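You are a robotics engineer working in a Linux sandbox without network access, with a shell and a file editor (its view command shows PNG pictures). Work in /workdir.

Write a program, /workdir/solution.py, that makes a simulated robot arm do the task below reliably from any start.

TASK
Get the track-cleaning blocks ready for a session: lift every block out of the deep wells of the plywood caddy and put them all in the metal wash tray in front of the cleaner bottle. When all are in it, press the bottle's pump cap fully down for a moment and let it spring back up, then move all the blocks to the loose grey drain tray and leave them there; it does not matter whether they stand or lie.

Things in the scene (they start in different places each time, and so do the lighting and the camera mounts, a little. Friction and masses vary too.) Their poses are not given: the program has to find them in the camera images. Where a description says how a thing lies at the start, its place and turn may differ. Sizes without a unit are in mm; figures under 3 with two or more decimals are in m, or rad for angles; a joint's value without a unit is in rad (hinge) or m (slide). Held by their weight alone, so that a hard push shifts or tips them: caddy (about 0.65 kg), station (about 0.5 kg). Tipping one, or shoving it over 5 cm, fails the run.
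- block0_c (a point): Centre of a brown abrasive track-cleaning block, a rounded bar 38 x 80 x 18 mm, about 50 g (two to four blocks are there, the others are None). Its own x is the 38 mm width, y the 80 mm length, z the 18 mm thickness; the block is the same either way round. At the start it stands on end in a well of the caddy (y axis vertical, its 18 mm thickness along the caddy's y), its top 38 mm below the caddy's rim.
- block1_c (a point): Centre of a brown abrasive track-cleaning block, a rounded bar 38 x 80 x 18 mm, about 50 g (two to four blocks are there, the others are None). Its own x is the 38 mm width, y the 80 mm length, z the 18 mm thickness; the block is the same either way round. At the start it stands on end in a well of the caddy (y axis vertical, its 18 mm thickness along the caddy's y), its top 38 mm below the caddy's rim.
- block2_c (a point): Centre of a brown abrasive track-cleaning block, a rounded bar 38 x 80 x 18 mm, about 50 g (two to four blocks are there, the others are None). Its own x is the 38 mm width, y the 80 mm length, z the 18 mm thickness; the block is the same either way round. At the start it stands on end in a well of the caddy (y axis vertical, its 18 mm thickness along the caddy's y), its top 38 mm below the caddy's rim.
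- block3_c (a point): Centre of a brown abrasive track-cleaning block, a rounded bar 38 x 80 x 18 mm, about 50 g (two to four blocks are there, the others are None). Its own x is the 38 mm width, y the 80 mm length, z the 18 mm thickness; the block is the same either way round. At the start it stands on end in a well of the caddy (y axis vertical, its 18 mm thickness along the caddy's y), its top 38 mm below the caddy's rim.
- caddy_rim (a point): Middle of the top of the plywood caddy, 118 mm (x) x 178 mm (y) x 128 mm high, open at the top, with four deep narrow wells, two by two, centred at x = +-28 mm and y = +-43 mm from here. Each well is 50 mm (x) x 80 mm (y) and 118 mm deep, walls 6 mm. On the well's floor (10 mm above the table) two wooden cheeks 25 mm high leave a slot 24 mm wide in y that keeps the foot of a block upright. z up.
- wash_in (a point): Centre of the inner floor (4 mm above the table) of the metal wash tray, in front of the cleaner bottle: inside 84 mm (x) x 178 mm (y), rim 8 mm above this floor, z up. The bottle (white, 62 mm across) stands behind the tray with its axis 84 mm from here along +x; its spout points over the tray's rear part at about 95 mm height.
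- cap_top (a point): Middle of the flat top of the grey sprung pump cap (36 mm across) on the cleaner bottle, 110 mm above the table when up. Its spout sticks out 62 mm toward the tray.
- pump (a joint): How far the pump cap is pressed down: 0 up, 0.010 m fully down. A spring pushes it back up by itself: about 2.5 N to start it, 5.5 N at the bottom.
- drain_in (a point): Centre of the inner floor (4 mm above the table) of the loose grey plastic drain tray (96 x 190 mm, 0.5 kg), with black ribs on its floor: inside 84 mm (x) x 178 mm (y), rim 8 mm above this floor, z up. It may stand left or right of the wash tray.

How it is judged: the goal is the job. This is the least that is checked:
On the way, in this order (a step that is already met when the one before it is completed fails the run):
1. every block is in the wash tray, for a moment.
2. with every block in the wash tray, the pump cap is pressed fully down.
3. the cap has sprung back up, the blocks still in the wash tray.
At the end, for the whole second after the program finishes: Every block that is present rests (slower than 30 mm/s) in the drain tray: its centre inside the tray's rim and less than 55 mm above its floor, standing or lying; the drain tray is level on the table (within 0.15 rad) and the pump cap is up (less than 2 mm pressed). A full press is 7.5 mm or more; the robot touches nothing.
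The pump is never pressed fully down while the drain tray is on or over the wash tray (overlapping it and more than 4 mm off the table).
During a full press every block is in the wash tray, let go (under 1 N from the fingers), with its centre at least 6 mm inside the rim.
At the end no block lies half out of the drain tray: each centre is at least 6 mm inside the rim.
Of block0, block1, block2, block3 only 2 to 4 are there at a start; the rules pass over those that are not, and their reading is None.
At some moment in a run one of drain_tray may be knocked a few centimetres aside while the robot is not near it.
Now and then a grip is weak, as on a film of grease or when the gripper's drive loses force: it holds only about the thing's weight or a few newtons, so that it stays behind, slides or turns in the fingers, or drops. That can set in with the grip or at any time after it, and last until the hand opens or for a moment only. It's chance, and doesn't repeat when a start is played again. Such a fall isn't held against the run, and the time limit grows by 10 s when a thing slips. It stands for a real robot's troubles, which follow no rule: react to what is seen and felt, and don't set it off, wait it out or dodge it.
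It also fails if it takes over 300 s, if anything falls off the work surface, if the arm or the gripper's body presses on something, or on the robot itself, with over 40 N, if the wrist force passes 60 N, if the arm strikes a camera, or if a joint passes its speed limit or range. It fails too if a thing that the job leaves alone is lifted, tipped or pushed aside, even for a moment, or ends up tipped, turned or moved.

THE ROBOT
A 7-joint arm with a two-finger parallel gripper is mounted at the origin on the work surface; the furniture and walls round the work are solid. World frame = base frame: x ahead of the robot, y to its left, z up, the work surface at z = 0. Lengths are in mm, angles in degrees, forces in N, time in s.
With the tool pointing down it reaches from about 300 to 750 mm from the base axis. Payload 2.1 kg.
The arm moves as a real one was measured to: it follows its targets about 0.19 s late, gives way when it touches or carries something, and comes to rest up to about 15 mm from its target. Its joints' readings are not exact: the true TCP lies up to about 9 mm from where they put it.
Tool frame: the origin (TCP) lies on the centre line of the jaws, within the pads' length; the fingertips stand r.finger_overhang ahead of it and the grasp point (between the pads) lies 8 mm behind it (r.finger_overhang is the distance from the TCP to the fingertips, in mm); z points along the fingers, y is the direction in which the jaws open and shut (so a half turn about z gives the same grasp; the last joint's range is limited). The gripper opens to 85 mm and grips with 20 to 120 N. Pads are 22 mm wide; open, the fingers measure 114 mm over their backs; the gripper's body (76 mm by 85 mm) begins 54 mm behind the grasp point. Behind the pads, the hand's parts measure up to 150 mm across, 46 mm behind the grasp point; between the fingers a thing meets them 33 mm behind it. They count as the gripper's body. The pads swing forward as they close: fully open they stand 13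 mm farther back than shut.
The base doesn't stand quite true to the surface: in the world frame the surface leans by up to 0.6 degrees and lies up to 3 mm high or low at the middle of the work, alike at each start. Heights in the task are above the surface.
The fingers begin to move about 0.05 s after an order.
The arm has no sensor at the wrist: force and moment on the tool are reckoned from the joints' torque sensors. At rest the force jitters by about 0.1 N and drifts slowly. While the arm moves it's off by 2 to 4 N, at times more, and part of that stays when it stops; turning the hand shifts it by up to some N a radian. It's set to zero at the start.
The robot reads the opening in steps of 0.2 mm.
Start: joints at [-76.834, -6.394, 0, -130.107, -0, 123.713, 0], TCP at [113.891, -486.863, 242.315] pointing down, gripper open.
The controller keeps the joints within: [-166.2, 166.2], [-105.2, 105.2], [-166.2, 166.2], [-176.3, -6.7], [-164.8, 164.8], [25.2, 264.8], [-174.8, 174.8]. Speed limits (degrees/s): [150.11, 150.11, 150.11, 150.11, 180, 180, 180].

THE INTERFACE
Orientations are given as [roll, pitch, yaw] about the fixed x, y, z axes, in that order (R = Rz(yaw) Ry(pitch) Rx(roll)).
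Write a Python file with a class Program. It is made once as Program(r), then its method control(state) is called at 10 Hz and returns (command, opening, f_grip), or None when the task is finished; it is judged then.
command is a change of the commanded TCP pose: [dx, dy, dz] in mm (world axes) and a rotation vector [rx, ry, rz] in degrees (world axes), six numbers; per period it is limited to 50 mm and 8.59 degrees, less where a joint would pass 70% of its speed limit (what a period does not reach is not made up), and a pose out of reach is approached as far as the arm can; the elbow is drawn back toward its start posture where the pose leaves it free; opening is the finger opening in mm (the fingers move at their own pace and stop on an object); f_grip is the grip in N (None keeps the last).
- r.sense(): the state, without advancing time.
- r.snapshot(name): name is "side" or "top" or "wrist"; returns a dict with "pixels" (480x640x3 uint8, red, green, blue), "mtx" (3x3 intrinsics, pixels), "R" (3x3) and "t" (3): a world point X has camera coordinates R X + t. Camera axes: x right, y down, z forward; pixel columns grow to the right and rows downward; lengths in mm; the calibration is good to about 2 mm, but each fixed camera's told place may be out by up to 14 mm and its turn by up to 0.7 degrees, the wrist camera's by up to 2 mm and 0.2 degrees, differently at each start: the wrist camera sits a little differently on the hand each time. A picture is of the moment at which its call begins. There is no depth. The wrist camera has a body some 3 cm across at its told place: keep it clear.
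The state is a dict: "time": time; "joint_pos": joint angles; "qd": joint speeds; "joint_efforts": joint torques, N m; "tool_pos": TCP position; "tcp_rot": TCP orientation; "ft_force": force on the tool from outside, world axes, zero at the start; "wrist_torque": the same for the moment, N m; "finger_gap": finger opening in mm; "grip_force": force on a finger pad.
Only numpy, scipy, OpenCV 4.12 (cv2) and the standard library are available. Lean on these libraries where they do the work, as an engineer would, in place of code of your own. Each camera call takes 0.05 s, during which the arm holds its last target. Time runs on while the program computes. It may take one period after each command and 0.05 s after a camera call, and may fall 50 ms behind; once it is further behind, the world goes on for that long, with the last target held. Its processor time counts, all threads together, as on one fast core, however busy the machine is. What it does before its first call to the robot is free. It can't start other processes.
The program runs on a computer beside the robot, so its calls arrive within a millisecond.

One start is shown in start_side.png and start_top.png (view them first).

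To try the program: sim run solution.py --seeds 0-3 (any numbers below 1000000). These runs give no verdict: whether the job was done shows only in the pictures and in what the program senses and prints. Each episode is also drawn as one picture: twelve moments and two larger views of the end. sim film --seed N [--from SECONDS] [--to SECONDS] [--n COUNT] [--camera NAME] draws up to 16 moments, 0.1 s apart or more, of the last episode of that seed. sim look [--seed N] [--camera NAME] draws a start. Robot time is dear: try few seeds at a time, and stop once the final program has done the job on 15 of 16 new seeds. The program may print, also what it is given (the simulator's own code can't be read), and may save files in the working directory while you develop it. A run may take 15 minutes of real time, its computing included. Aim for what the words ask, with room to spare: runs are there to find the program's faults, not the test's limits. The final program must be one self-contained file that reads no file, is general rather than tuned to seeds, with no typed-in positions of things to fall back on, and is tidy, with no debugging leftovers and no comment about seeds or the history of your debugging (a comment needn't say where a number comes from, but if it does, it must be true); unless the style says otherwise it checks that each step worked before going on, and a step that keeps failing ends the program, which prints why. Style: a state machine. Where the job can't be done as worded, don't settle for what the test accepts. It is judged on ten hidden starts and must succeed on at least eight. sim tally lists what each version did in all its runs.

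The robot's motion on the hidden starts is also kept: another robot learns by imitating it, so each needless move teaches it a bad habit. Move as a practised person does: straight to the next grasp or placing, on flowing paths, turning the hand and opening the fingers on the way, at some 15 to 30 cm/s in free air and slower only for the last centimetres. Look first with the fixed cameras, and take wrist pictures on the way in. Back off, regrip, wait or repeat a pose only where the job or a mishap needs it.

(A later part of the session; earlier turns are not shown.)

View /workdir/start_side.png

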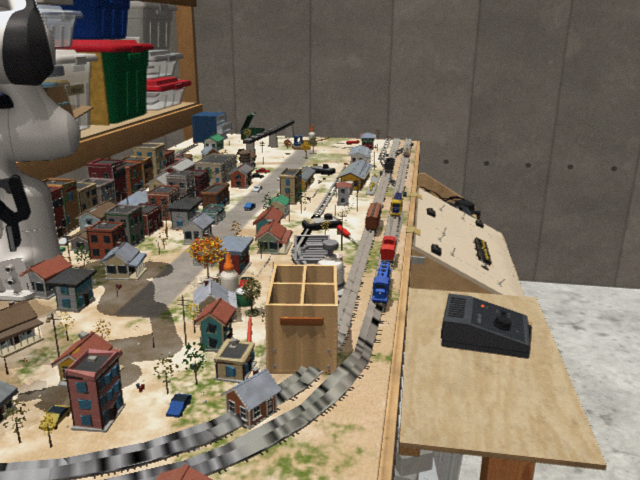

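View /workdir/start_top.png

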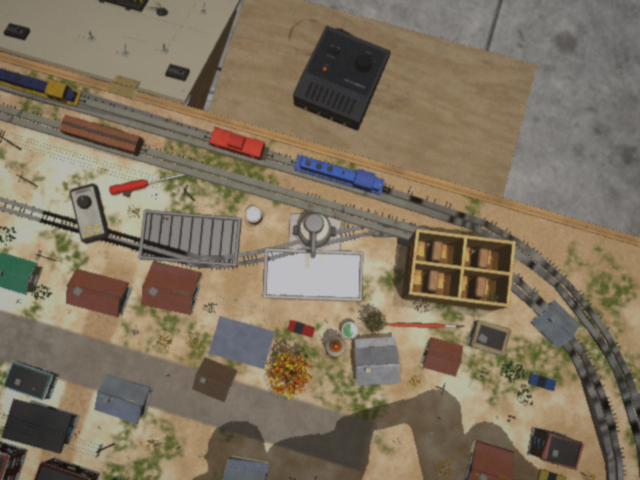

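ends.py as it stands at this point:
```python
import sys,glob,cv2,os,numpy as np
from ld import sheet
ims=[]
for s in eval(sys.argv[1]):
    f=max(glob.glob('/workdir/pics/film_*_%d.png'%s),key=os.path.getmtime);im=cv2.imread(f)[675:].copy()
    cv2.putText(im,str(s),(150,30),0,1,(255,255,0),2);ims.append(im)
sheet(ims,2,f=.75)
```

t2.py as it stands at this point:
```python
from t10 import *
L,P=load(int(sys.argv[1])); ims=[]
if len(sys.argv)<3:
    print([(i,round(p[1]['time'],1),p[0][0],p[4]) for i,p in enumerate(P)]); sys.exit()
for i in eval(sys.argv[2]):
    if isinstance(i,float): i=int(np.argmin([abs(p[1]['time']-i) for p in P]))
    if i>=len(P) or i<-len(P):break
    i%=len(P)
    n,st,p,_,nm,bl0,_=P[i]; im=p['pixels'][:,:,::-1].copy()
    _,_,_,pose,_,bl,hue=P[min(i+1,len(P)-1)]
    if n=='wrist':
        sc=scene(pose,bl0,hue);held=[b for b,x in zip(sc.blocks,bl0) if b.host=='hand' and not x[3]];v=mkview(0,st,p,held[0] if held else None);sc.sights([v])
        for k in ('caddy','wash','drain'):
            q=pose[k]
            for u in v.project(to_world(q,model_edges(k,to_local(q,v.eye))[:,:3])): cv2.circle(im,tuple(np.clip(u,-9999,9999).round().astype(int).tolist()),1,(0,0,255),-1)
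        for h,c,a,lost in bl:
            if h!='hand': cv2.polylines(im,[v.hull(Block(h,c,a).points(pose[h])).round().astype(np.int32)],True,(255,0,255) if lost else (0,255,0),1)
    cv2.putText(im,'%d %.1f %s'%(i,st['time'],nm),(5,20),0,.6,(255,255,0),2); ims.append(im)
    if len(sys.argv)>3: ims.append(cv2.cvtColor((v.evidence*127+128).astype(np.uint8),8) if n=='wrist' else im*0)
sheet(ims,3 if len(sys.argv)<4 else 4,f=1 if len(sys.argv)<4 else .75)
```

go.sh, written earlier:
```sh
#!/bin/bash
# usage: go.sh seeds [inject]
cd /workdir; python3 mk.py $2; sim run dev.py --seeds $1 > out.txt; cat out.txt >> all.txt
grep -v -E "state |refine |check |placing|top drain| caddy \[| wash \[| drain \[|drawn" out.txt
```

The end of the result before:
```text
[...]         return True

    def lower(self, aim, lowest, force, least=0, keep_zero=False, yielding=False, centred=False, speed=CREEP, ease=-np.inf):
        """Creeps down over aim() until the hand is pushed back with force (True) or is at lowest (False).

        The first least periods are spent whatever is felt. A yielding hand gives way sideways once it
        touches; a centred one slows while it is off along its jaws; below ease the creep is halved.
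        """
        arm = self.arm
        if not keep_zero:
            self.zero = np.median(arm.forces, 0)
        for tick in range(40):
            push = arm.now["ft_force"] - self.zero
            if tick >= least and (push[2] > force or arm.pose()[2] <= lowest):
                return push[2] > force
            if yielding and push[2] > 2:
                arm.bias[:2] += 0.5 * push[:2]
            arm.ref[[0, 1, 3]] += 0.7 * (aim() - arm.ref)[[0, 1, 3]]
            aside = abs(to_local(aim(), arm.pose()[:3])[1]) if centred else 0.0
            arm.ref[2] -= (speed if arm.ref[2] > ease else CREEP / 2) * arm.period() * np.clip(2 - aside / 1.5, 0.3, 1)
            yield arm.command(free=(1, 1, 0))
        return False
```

```bash
cd /workdir && sim run solution.py --seeds 100-105 | grep -v drawn | tee -a final.txt; python3 ends.py "range(100,106)"; sim tally | tail -2
```

View /workdir/a.png

```text
seed 100: ran (61.14 s, 0.14 s of it while the program computed)
  peaks (forces smoothed over 0.04 s; joint_speed as a share of its limit): {'wrist_N': 10.63, 'joint_speed': 0.4}
  printed:
    Done: all 4 blocks are washed and in the drain tray.
seed 101: ran (52.25 s, 0.3 s of it while the program computed)
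  peaks (forces smoothed over 0.04 s; joint_speed as a share of its limit): {'wrist_N': 13.72, 'joint_speed': 0.31}
  printed:
    19.4 s: the block slipped out of the fingers
    Done: all 3 blocks are washed and in the drain tray.
seed 102: ran (33.42 s, 0.12 s of it while the program computed)
  peaks (forces smoothed over 0.04 s; joint_speed as a share of its limit): {'wrist_N': 14.29, 'joint_speed': 0.35}
  printed:
    Done: all 2 blocks are washed and in the drain tray.
seed 103: ran (37.08 s, 0.28 s of it while the program computed)
  peaks (forces smoothed over 0.04 s; joint_speed as a share of its limit): {'wrist_N': 14.82, 'joint_speed': 0.32}
  printed:
    14.6 s: a block has moved in the wash tray
    Done: all 2 blocks are washed and in the drain tray.
seed 104: ran (66.73 s, 0.28 s of it while the program computed)
  peaks (forces smoothed over 0.04 s; joint_speed as a share of its limit): {'wrist_N': 13.83, 'joint_speed': 0.35}
  printed:
    19.5 s: the block slipped out of the fingers
    Done: all 4 blocks are washed and in the drain tray.
seed 105: ran (61.29 s, 0.09 s of it while the program computed)
  peaks (forces smoothed over 0.04 s; joint_speed as a share of its limit): {'wrist_N': 11.39, 'joint_speed': 0.38}
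  printed:
    Done: all 4 blocks are washed and in the drain tray.
6 run
version 17, dev.py: 5 runs, on seeds 26-30; peak wrist force 15 N, highest fall 110 mm, largest shift of a thing to be left alone 27 mm
version 18, solution.py as it stands: 6 runs, on seeds 100-105; peak wrist force 15 N, highest fall 0 mm, largest shift of a thing to be left alone 1 mm
```

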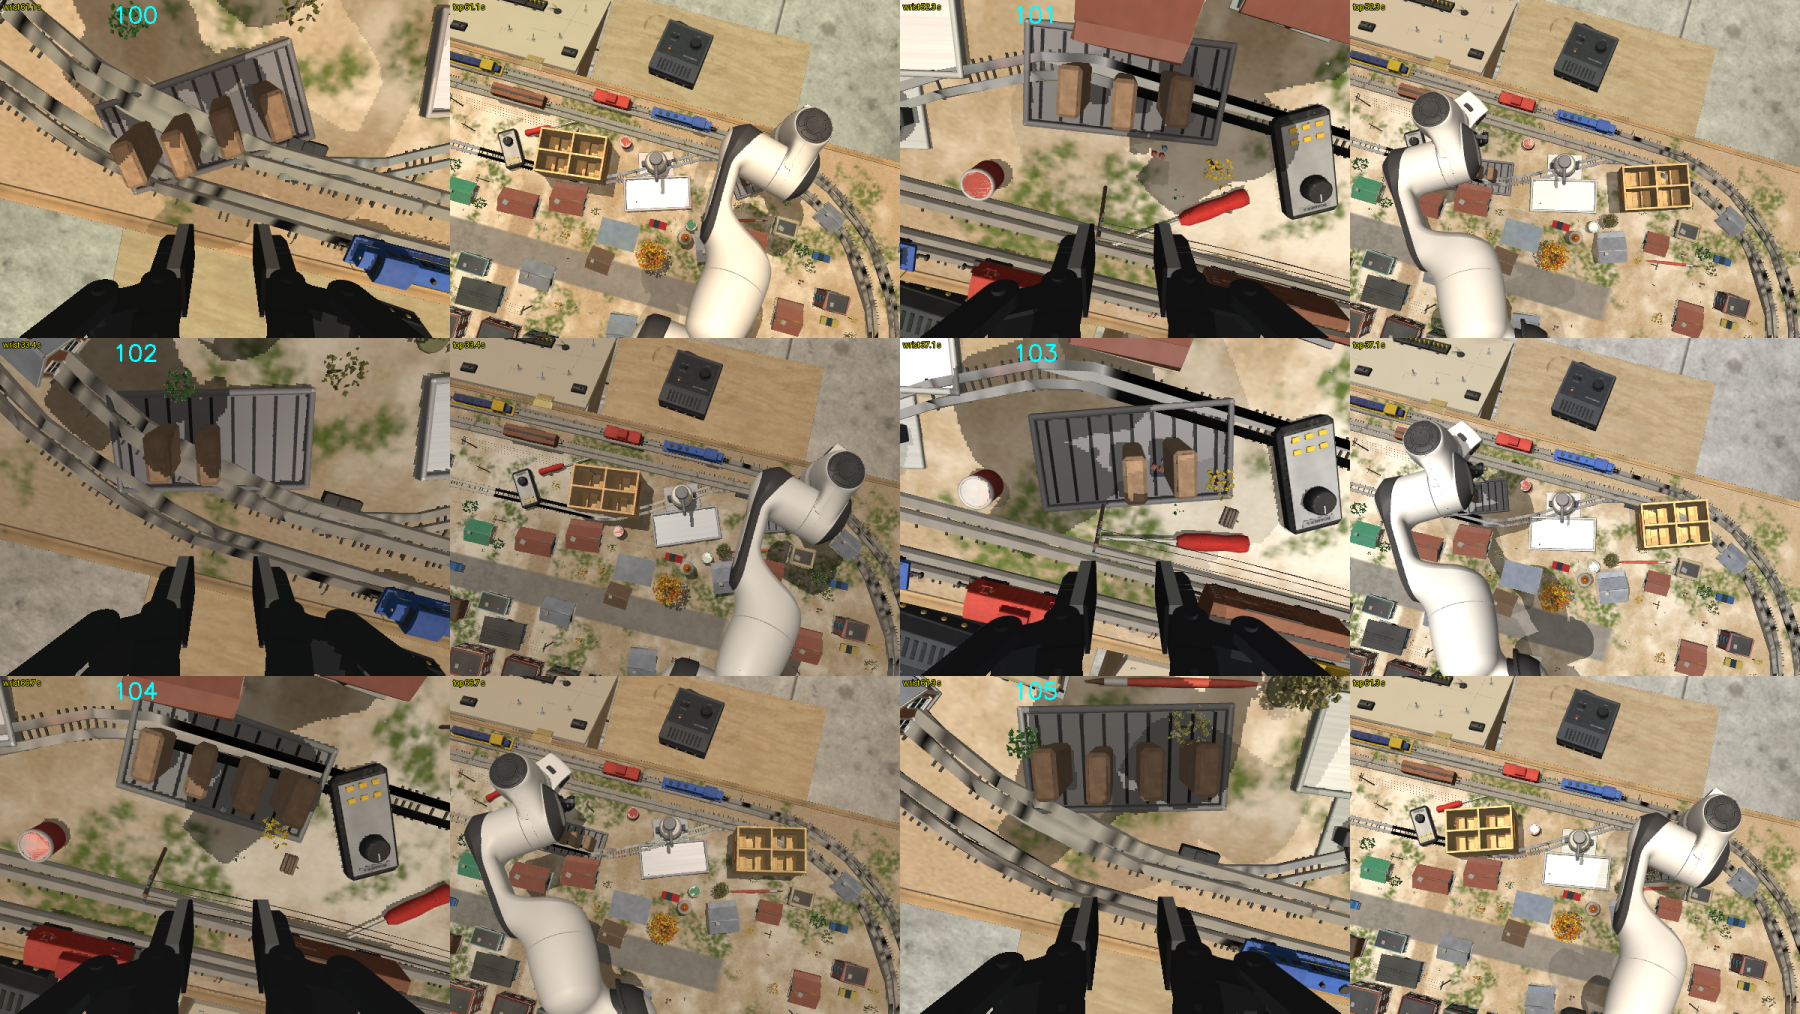

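```bash
cd /workdir && export OMP_NUM_THREADS=1 OPENBLAS_NUM_THREADS=1; ./go.sh 103 >/dev/null; awk '$1>5 && $1<19' out.txt | grep -v found; grep record out.txt; python3 t2.py 47 "[14.2,14.5,16.8]" e
```

View /workdir/a.png

```text
      6.6 refine wash [564.62 -58.37  -0.63  -2.62] 0.29 0.47 226.95
      6.9 refine wash [564.11 -57.66  -0.75  -2.71] 0.52 0.52 202.67
      7.6 state set_down
      8.2 set [ 1.47  0.02 -1.52  0.05] True
      8.4 state reach
      10.1 refine caddy [ 577.92 -358.89   -0.3     2.19] 0.59 172.87
      10.1 check caddy [-27. -43.  50.] [ 2. -1.  0.] 0.67 0.97 0.00
      10.8 refine caddy [ 578.78 -358.89   -0.      2.21] 0.40 131.16
      10.8 check caddy [-26.  -43.5  50. ] [2. 0. 0.] 0.53 0.98 0.00
      11.1 state grip
      11.2 refine caddy [ 578.92 -358.65    0.18    2.32] 0.31 103.56
      12.4 grip [ 2.43 -0.64 -6.82  0.16] 15.94
      12.4 state carry
      12.4 placing [ -7.6  -21.    77.18   0.  ] 0.00
      14.4 refine wash [564.69 -59.04  -0.82  -2.7 ] 0.47 220.54
      14.4 check wash [-7.53 23.22 44.  ] [4. 3. 0.] 1.02 0.53 0.00
    14.4 s: a block has moved in the wash tray
      14.4 state search
      16.5 refine wash [564.5  -57.18  -0.94  -2.86] 0.64 0.64 265.66
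      16.7 adopted wash [-2.62 25.57 44.82] [ 0.05  1.   -0.  ]
      16.7 state carry
      16.7 placing [ -7.6  -19.    77.18   0.  ] 0.00
      16.9 refine wash [564.53 -57.43  -1.04  -2.87] 0.64 265.83
      16.9 check wash [-2.62 25.57 44.82] [0. 1. 0.] 1.04 0.85 0.00
      17.3 refine wash [564.47 -58.    -1.13  -2.77] 0.52 251.82
      17.3 check wash [-2.62 26.07 44.82] [2. 0. 0.] 0.96 0.82 0.00
      18.2 state set_down
      18.8 set [ 1.55 -0.47 -0.62 -0.09] True
    record 47
```

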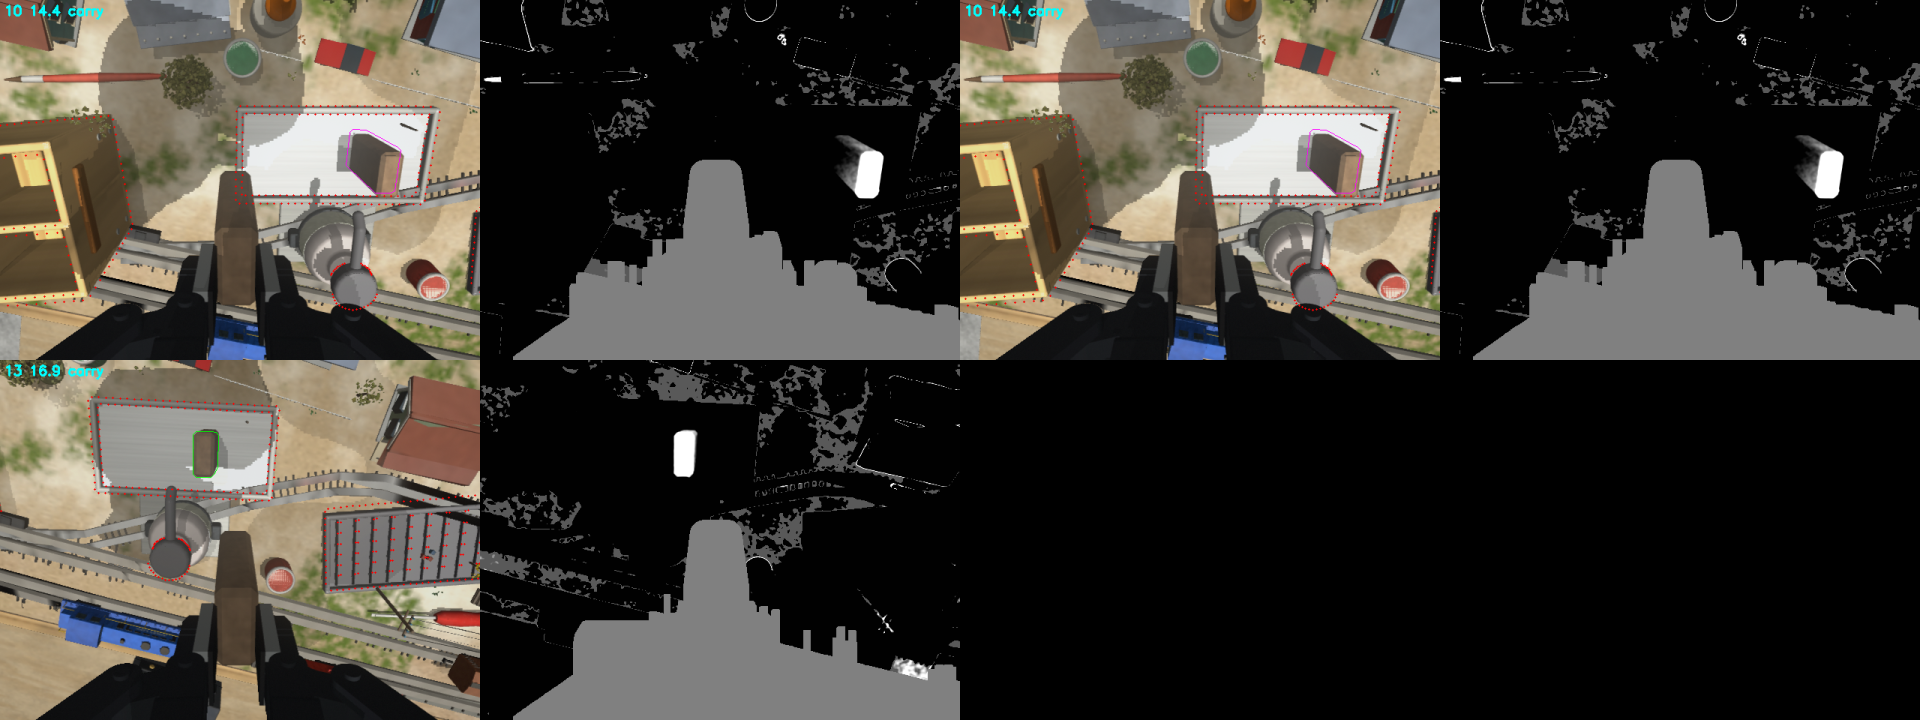

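```bash
cd /workdir && sim run solution.py --seeds 106-110 | grep -v drawn | tee -a final.txt; python3 ends.py "range(106,111)"; sim tally | tail -2
```

View /workdir/a.png

```text
seed 106: ran (54.81 s, 0.41 s of it while the program computed)
  peaks (forces smoothed over 0.04 s; joint_speed as a share of its limit): {'wrist_N': 13.81, 'joint_speed': 0.47}
  printed:
    19.9 s: the block slipped out of the fingers
    41.0 s: a block has moved in the drain tray
    Done: all 3 blocks are washed and in the drain tray.
seed 107: ran (48.6 s)
  peaks (forces smoothed over 0.04 s; joint_speed as a share of its limit): {'wrist_N': 11.17, 'joint_speed': 0.4}
  printed:
    Done: all 3 blocks are washed and in the drain tray.
seed 108: ran (35.3 s)
  peaks (forces smoothed over 0.04 s; joint_speed as a share of its limit): {'wrist_N': 13.98, 'joint_speed': 0.36}
  printed:
    Done: all 2 blocks are washed and in the drain tray.
seed 109: ran (61.5 s)
  peaks (forces smoothed over 0.04 s; joint_speed as a share of its limit): {'wrist_N': 11.28, 'joint_speed': 0.32}
  printed:
    Done: all 4 blocks are washed and in the drain tray.
seed 110: ran (56.28 s, 0.57 s of it while the program computed)
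  peaks (forces smoothed over 0.04 s; joint_speed as a share of its limit): {'wrist_N': 14.27, 'joint_speed': 0.32}
  printed:
    45.8 s: a block has moved in the drain tray
    45.8 s: a block has moved in the drain tray
    45.8 s: a block has moved in the drain tray
    Stopped: a block is nowhere to be seen
5 run
version 18, solution.py as it stands: 11 runs, on seeds 100-110; peak wrist force 15 N, highest fall 2 mm, largest shift of a thing to be left alone 7 mm
version 19, dev.py: 1 runs, on seeds 103; peak wrist force 13 N, highest fall 0 mm, largest shift of a thing to be left alone 0 mm
```

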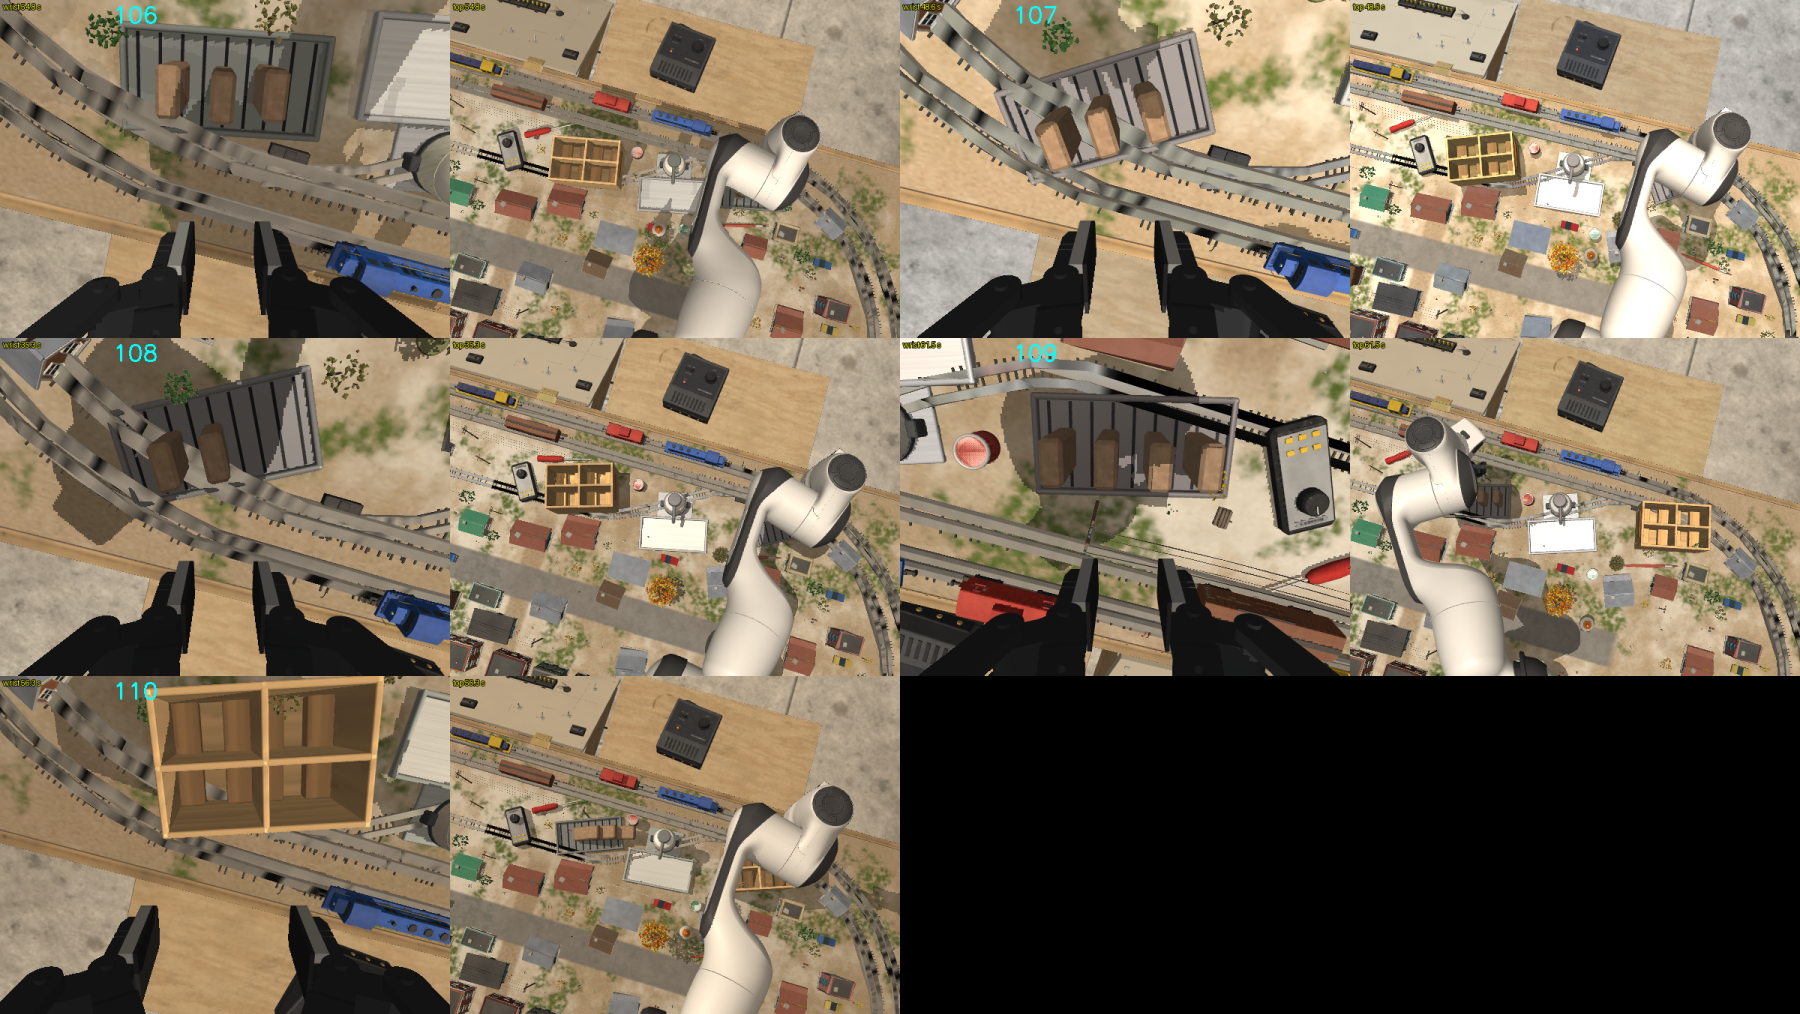

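```bash
cd /workdir && export OMP_NUM_THREADS=1 OPENBLAS_NUM_THREADS=1; sim film --seed 110 --from 42.6 --to 45.6 --n 16 --camera wrist; cp pics/$(ls -t pics | head -1) b.png;  ./go.sh 106,110 >/dev/null; awk '/seed 106: ran/,/Done/' out.txt | awk '$1>33 && $1<44 || /record/' | grep -v found;  awk '/seed 110: ran/,/Stopped/' out.txt | awk '$1>36 || /record/' | grep -v found
```

View /workdir/b.png

```text
picture: /workdir/pics/part_4_110.png
    record 49
      33.1 state grip
      33.8 top drain [-0.22 -0.06 -0.    0.19] 0.57 0.57
      34.1 grip [ 0.22 -0.47 -3.36  0.04] 16.77
      34.1 state carry
      34.1 placing [  0.25 -40.    64.64   0.  ] 0.00
      35.7 refine drain [ 571.55 -320.83   -1.89   -3.86] 0.60 0.60 191.42
      35.7 check drain [ 0.26 -0.11 44.  ] [ 4. -2.  0.] 1.03 0.51 0.00
    35.7 s: a block has moved in the drain tray
      35.7 state search
      37.9 refine drain [ 571.01 -320.54   -1.8    -4.14] 0.76 0.76 262.85
      38.0 adopted drain [ 3.03 -1.29 44.  ] [0. 1. 0.]
      38.0 state carry
      38.0 placing [  0.25 -41.    64.64   0.  ] 0.00
      38.3 refine drain [ 570.87 -320.64   -1.71   -4.16] 0.76 0.76 264.15
      38.3 check drain [ 3.03 -1.29 44.  ] [0. 0. 0.] 1.03 0.93 0.00
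      38.6 refine drain [ 571.15 -320.61   -1.67   -4.01] 0.73 230.97
      38.6 check drain [ 3.03 -1.29 44.  ] [0. 0. 0.] 1.03 0.91 0.00
      39.4 state set_down
      39.8 set [-2.05  1.77  1.09  0.18] True
      40.0 state reach
      41.4 refine wash [562.98 -95.62  -1.86  -3.79] 0.48 132.85
      41.4 check wash [-6.35 43.27 44.  ] [0. 0. 0.] 1.02 0.97 0.00
      41.9 refine wash [562.39 -95.16  -1.82  -3.79] 0.50 116.32
      41.9 check wash [-6.35 43.27 44.  ] [ 0. -1.  0.] 1.02 0.94 0.00
      42.2 state grip
      42.9 top drain [-0.16 -0.04 -0.    0.28] 0.53 0.53
      43.2 grip [ 0.18 -1.02 -2.74  0.01] 16.77
      43.2 state carry
      43.2 placing [ 0.25 39.   65.26  0.  ] 0.00
seed 110: ran (57.09 s, 0.84 s of it while the program computed)
  peaks (forces smoothed over 0.04 s; joint_speed as a share of its limit): {'wrist_N': 14.12, 'joint_speed': 0.33}
  printed:
    record 48
      36.4 refine drain [662.79 177.81  -0.33   5.73] 0.57 0.57 191.54
      36.4 check drain [ 0.44 -0.43 44.  ] [2. 0. 0.] 0.75 0.97 0.00
      36.8 refine drain [662.04 178.78  -0.51   5.67] 0.63 169.06
      36.8 check drain [ 0.44 -0.43 44.  ] [2. 1. 0.] 0.84 0.96 0.00
      37.4 state set_down
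      38.0 set [ 0.78 -0.45 -2.28  0.17] True
      38.2 state reach
      39.6 refine wash [567.59 -40.86  -0.54 -11.02] 0.55 132.34
      39.6 check wash [ -6.54 -44.25  44.  ] [0. 0. 0.] 1.02 0.97 0.00
      40.1 refine wash [567.91 -41.44  -0.6  -10.97] 0.49 119.10
      40.1 check wash [ -6.54 -44.25  44.  ] [0. 0. 0.] 1.02 0.97 0.00
      40.4 state grip
      41.0 top drain [ 0.15  0.48 -0.   -0.24] 0.49 0.48
      41.3 grip [ 0.46  0.8  -3.45 -0.09] 16.77
      41.3 state carry
      41.3 placing [  0.29 -40.    64.55   0.  ] 0.00
      43.0 refine drain [663.35 177.15  -0.61   5.72] 0.48 0.48 195.99
      43.0 check drain [ 0.44 -0.43 44.  ] [2. 1. 0.] 0.94 0.95 0.00
      43.0 check drain [ 0.44 37.51 44.  ] [2. 0. 0.] 0.95 0.96 0.00
      43.3 refine drain [662.74 177.93  -0.75   5.77] 0.55 168.45
      43.3 check drain [ 0.44 -0.43 44.  ] [2. 1. 0.] 1.01 0.94 0.00
      43.3 check drain [ 0.44 37.51 44.  ] [2. 0. 0.] 1.01 0.95 0.00
      43.9 state set_down
      44.6 set [ 0.43 -0.24 -1.88  0.08] True
      44.8 state inspect
      46.3 refine drain [666.21 159.86  -0.91   5.8 ] 0.46 0.64 187.22
      46.3 check drain [  0.01 -41.26  44.  ] [-4. -4.  0.] 1.03 0.82 0.39
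    46.2 s: a block has moved in the drain tray
      46.3 check drain [ 1.44  0.07 44.  ] [-4. -4.  0.] 1.03 0.79 0.34
    46.2 s: a block has moved in the drain tray
      46.3 check drain [ 1.44 37.51 44.  ] [ 0. -4.  0.] 1.04 0.45 0.10
    46.2 s: a block has moved in the drain tray
      46.3 state search
      48.3 refine drain [666.57 160.26  -1.01   5.66] 0.62 0.62 263.90
      48.4 adopted table [674.18  63.49  11.  ] [0. 0. 1.]
      48.6 adopted drain [ 2.94 -6.64 13.  ] [0. 0. 1.]
      48.8 spots
      50.5 refine drain [667.45 159.02  -1.13   5.61] 0.60 0.60 264.63
      50.5 check table [674.18  63.49  11.  ] [0. 1. 0.] 1.02 0.99 0.01
      50.5 check drain [ 2.94 -6.64 13.  ] [0. 0. 0.] 1.03 0.99 0.07
      50.6 spots
      52.9 refine wash [568.21 -41.69  -0.65 -11.28] 0.68 0.68 265.47
      52.9 check table [674.18  63.99  11.  ] [4. 4. 0.] 1.00 0.99 0.02
      53.1 spots
      55.6 refine caddy [ 569.41 -306.06    1.4     3.41] 0.96 0.96 263.39
      55.7 spots
    Stopped: a block is nowhere to be seen
```

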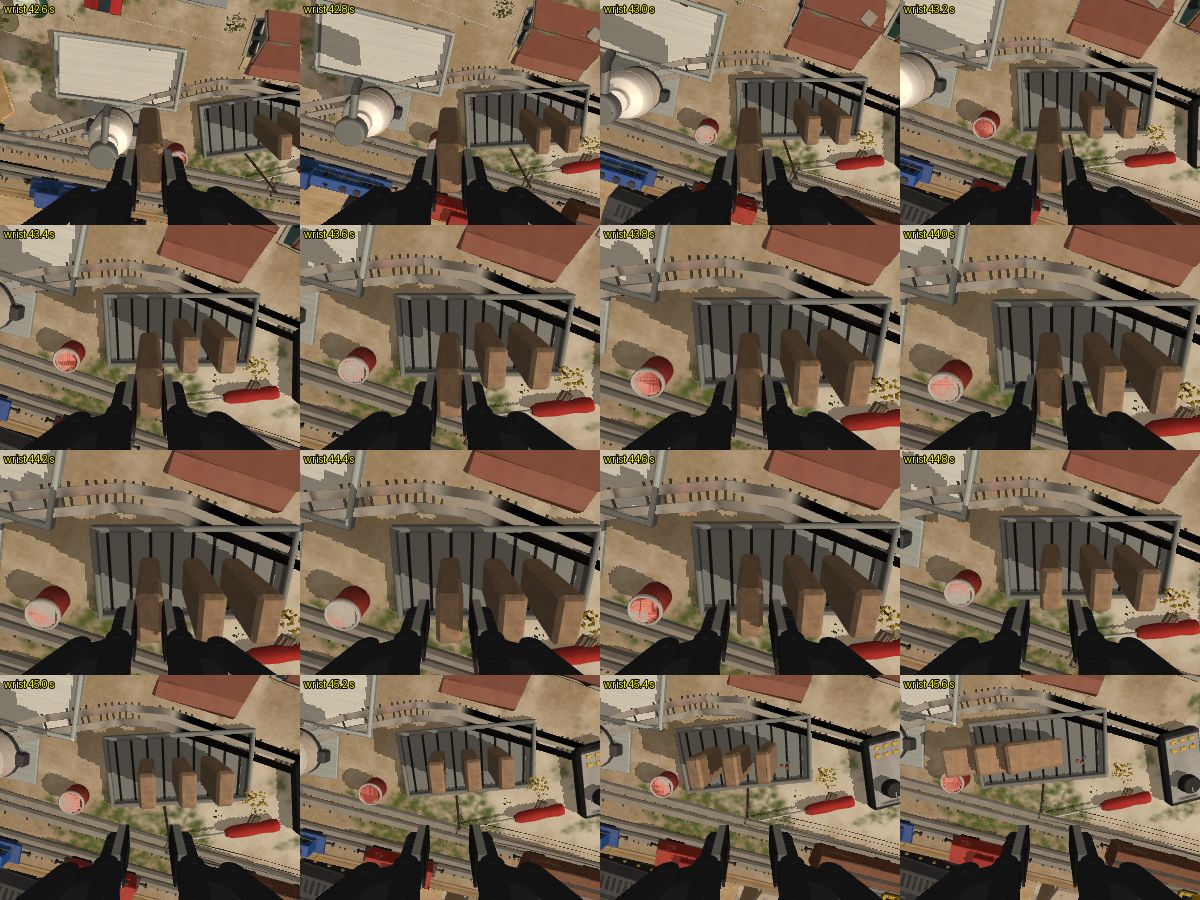

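```bash
cd /workdir && export OMP_NUM_THREADS=1 OPENBLAS_NUM_THREADS=1; python3 t2.py 49 "[35.7,38.3]" e; cp a.png b.png; python3 t2.py 48 "[46.2,47.3,48.2,49.6,50.4]"
```

View /workdir/a.png

View /workdir/b.png

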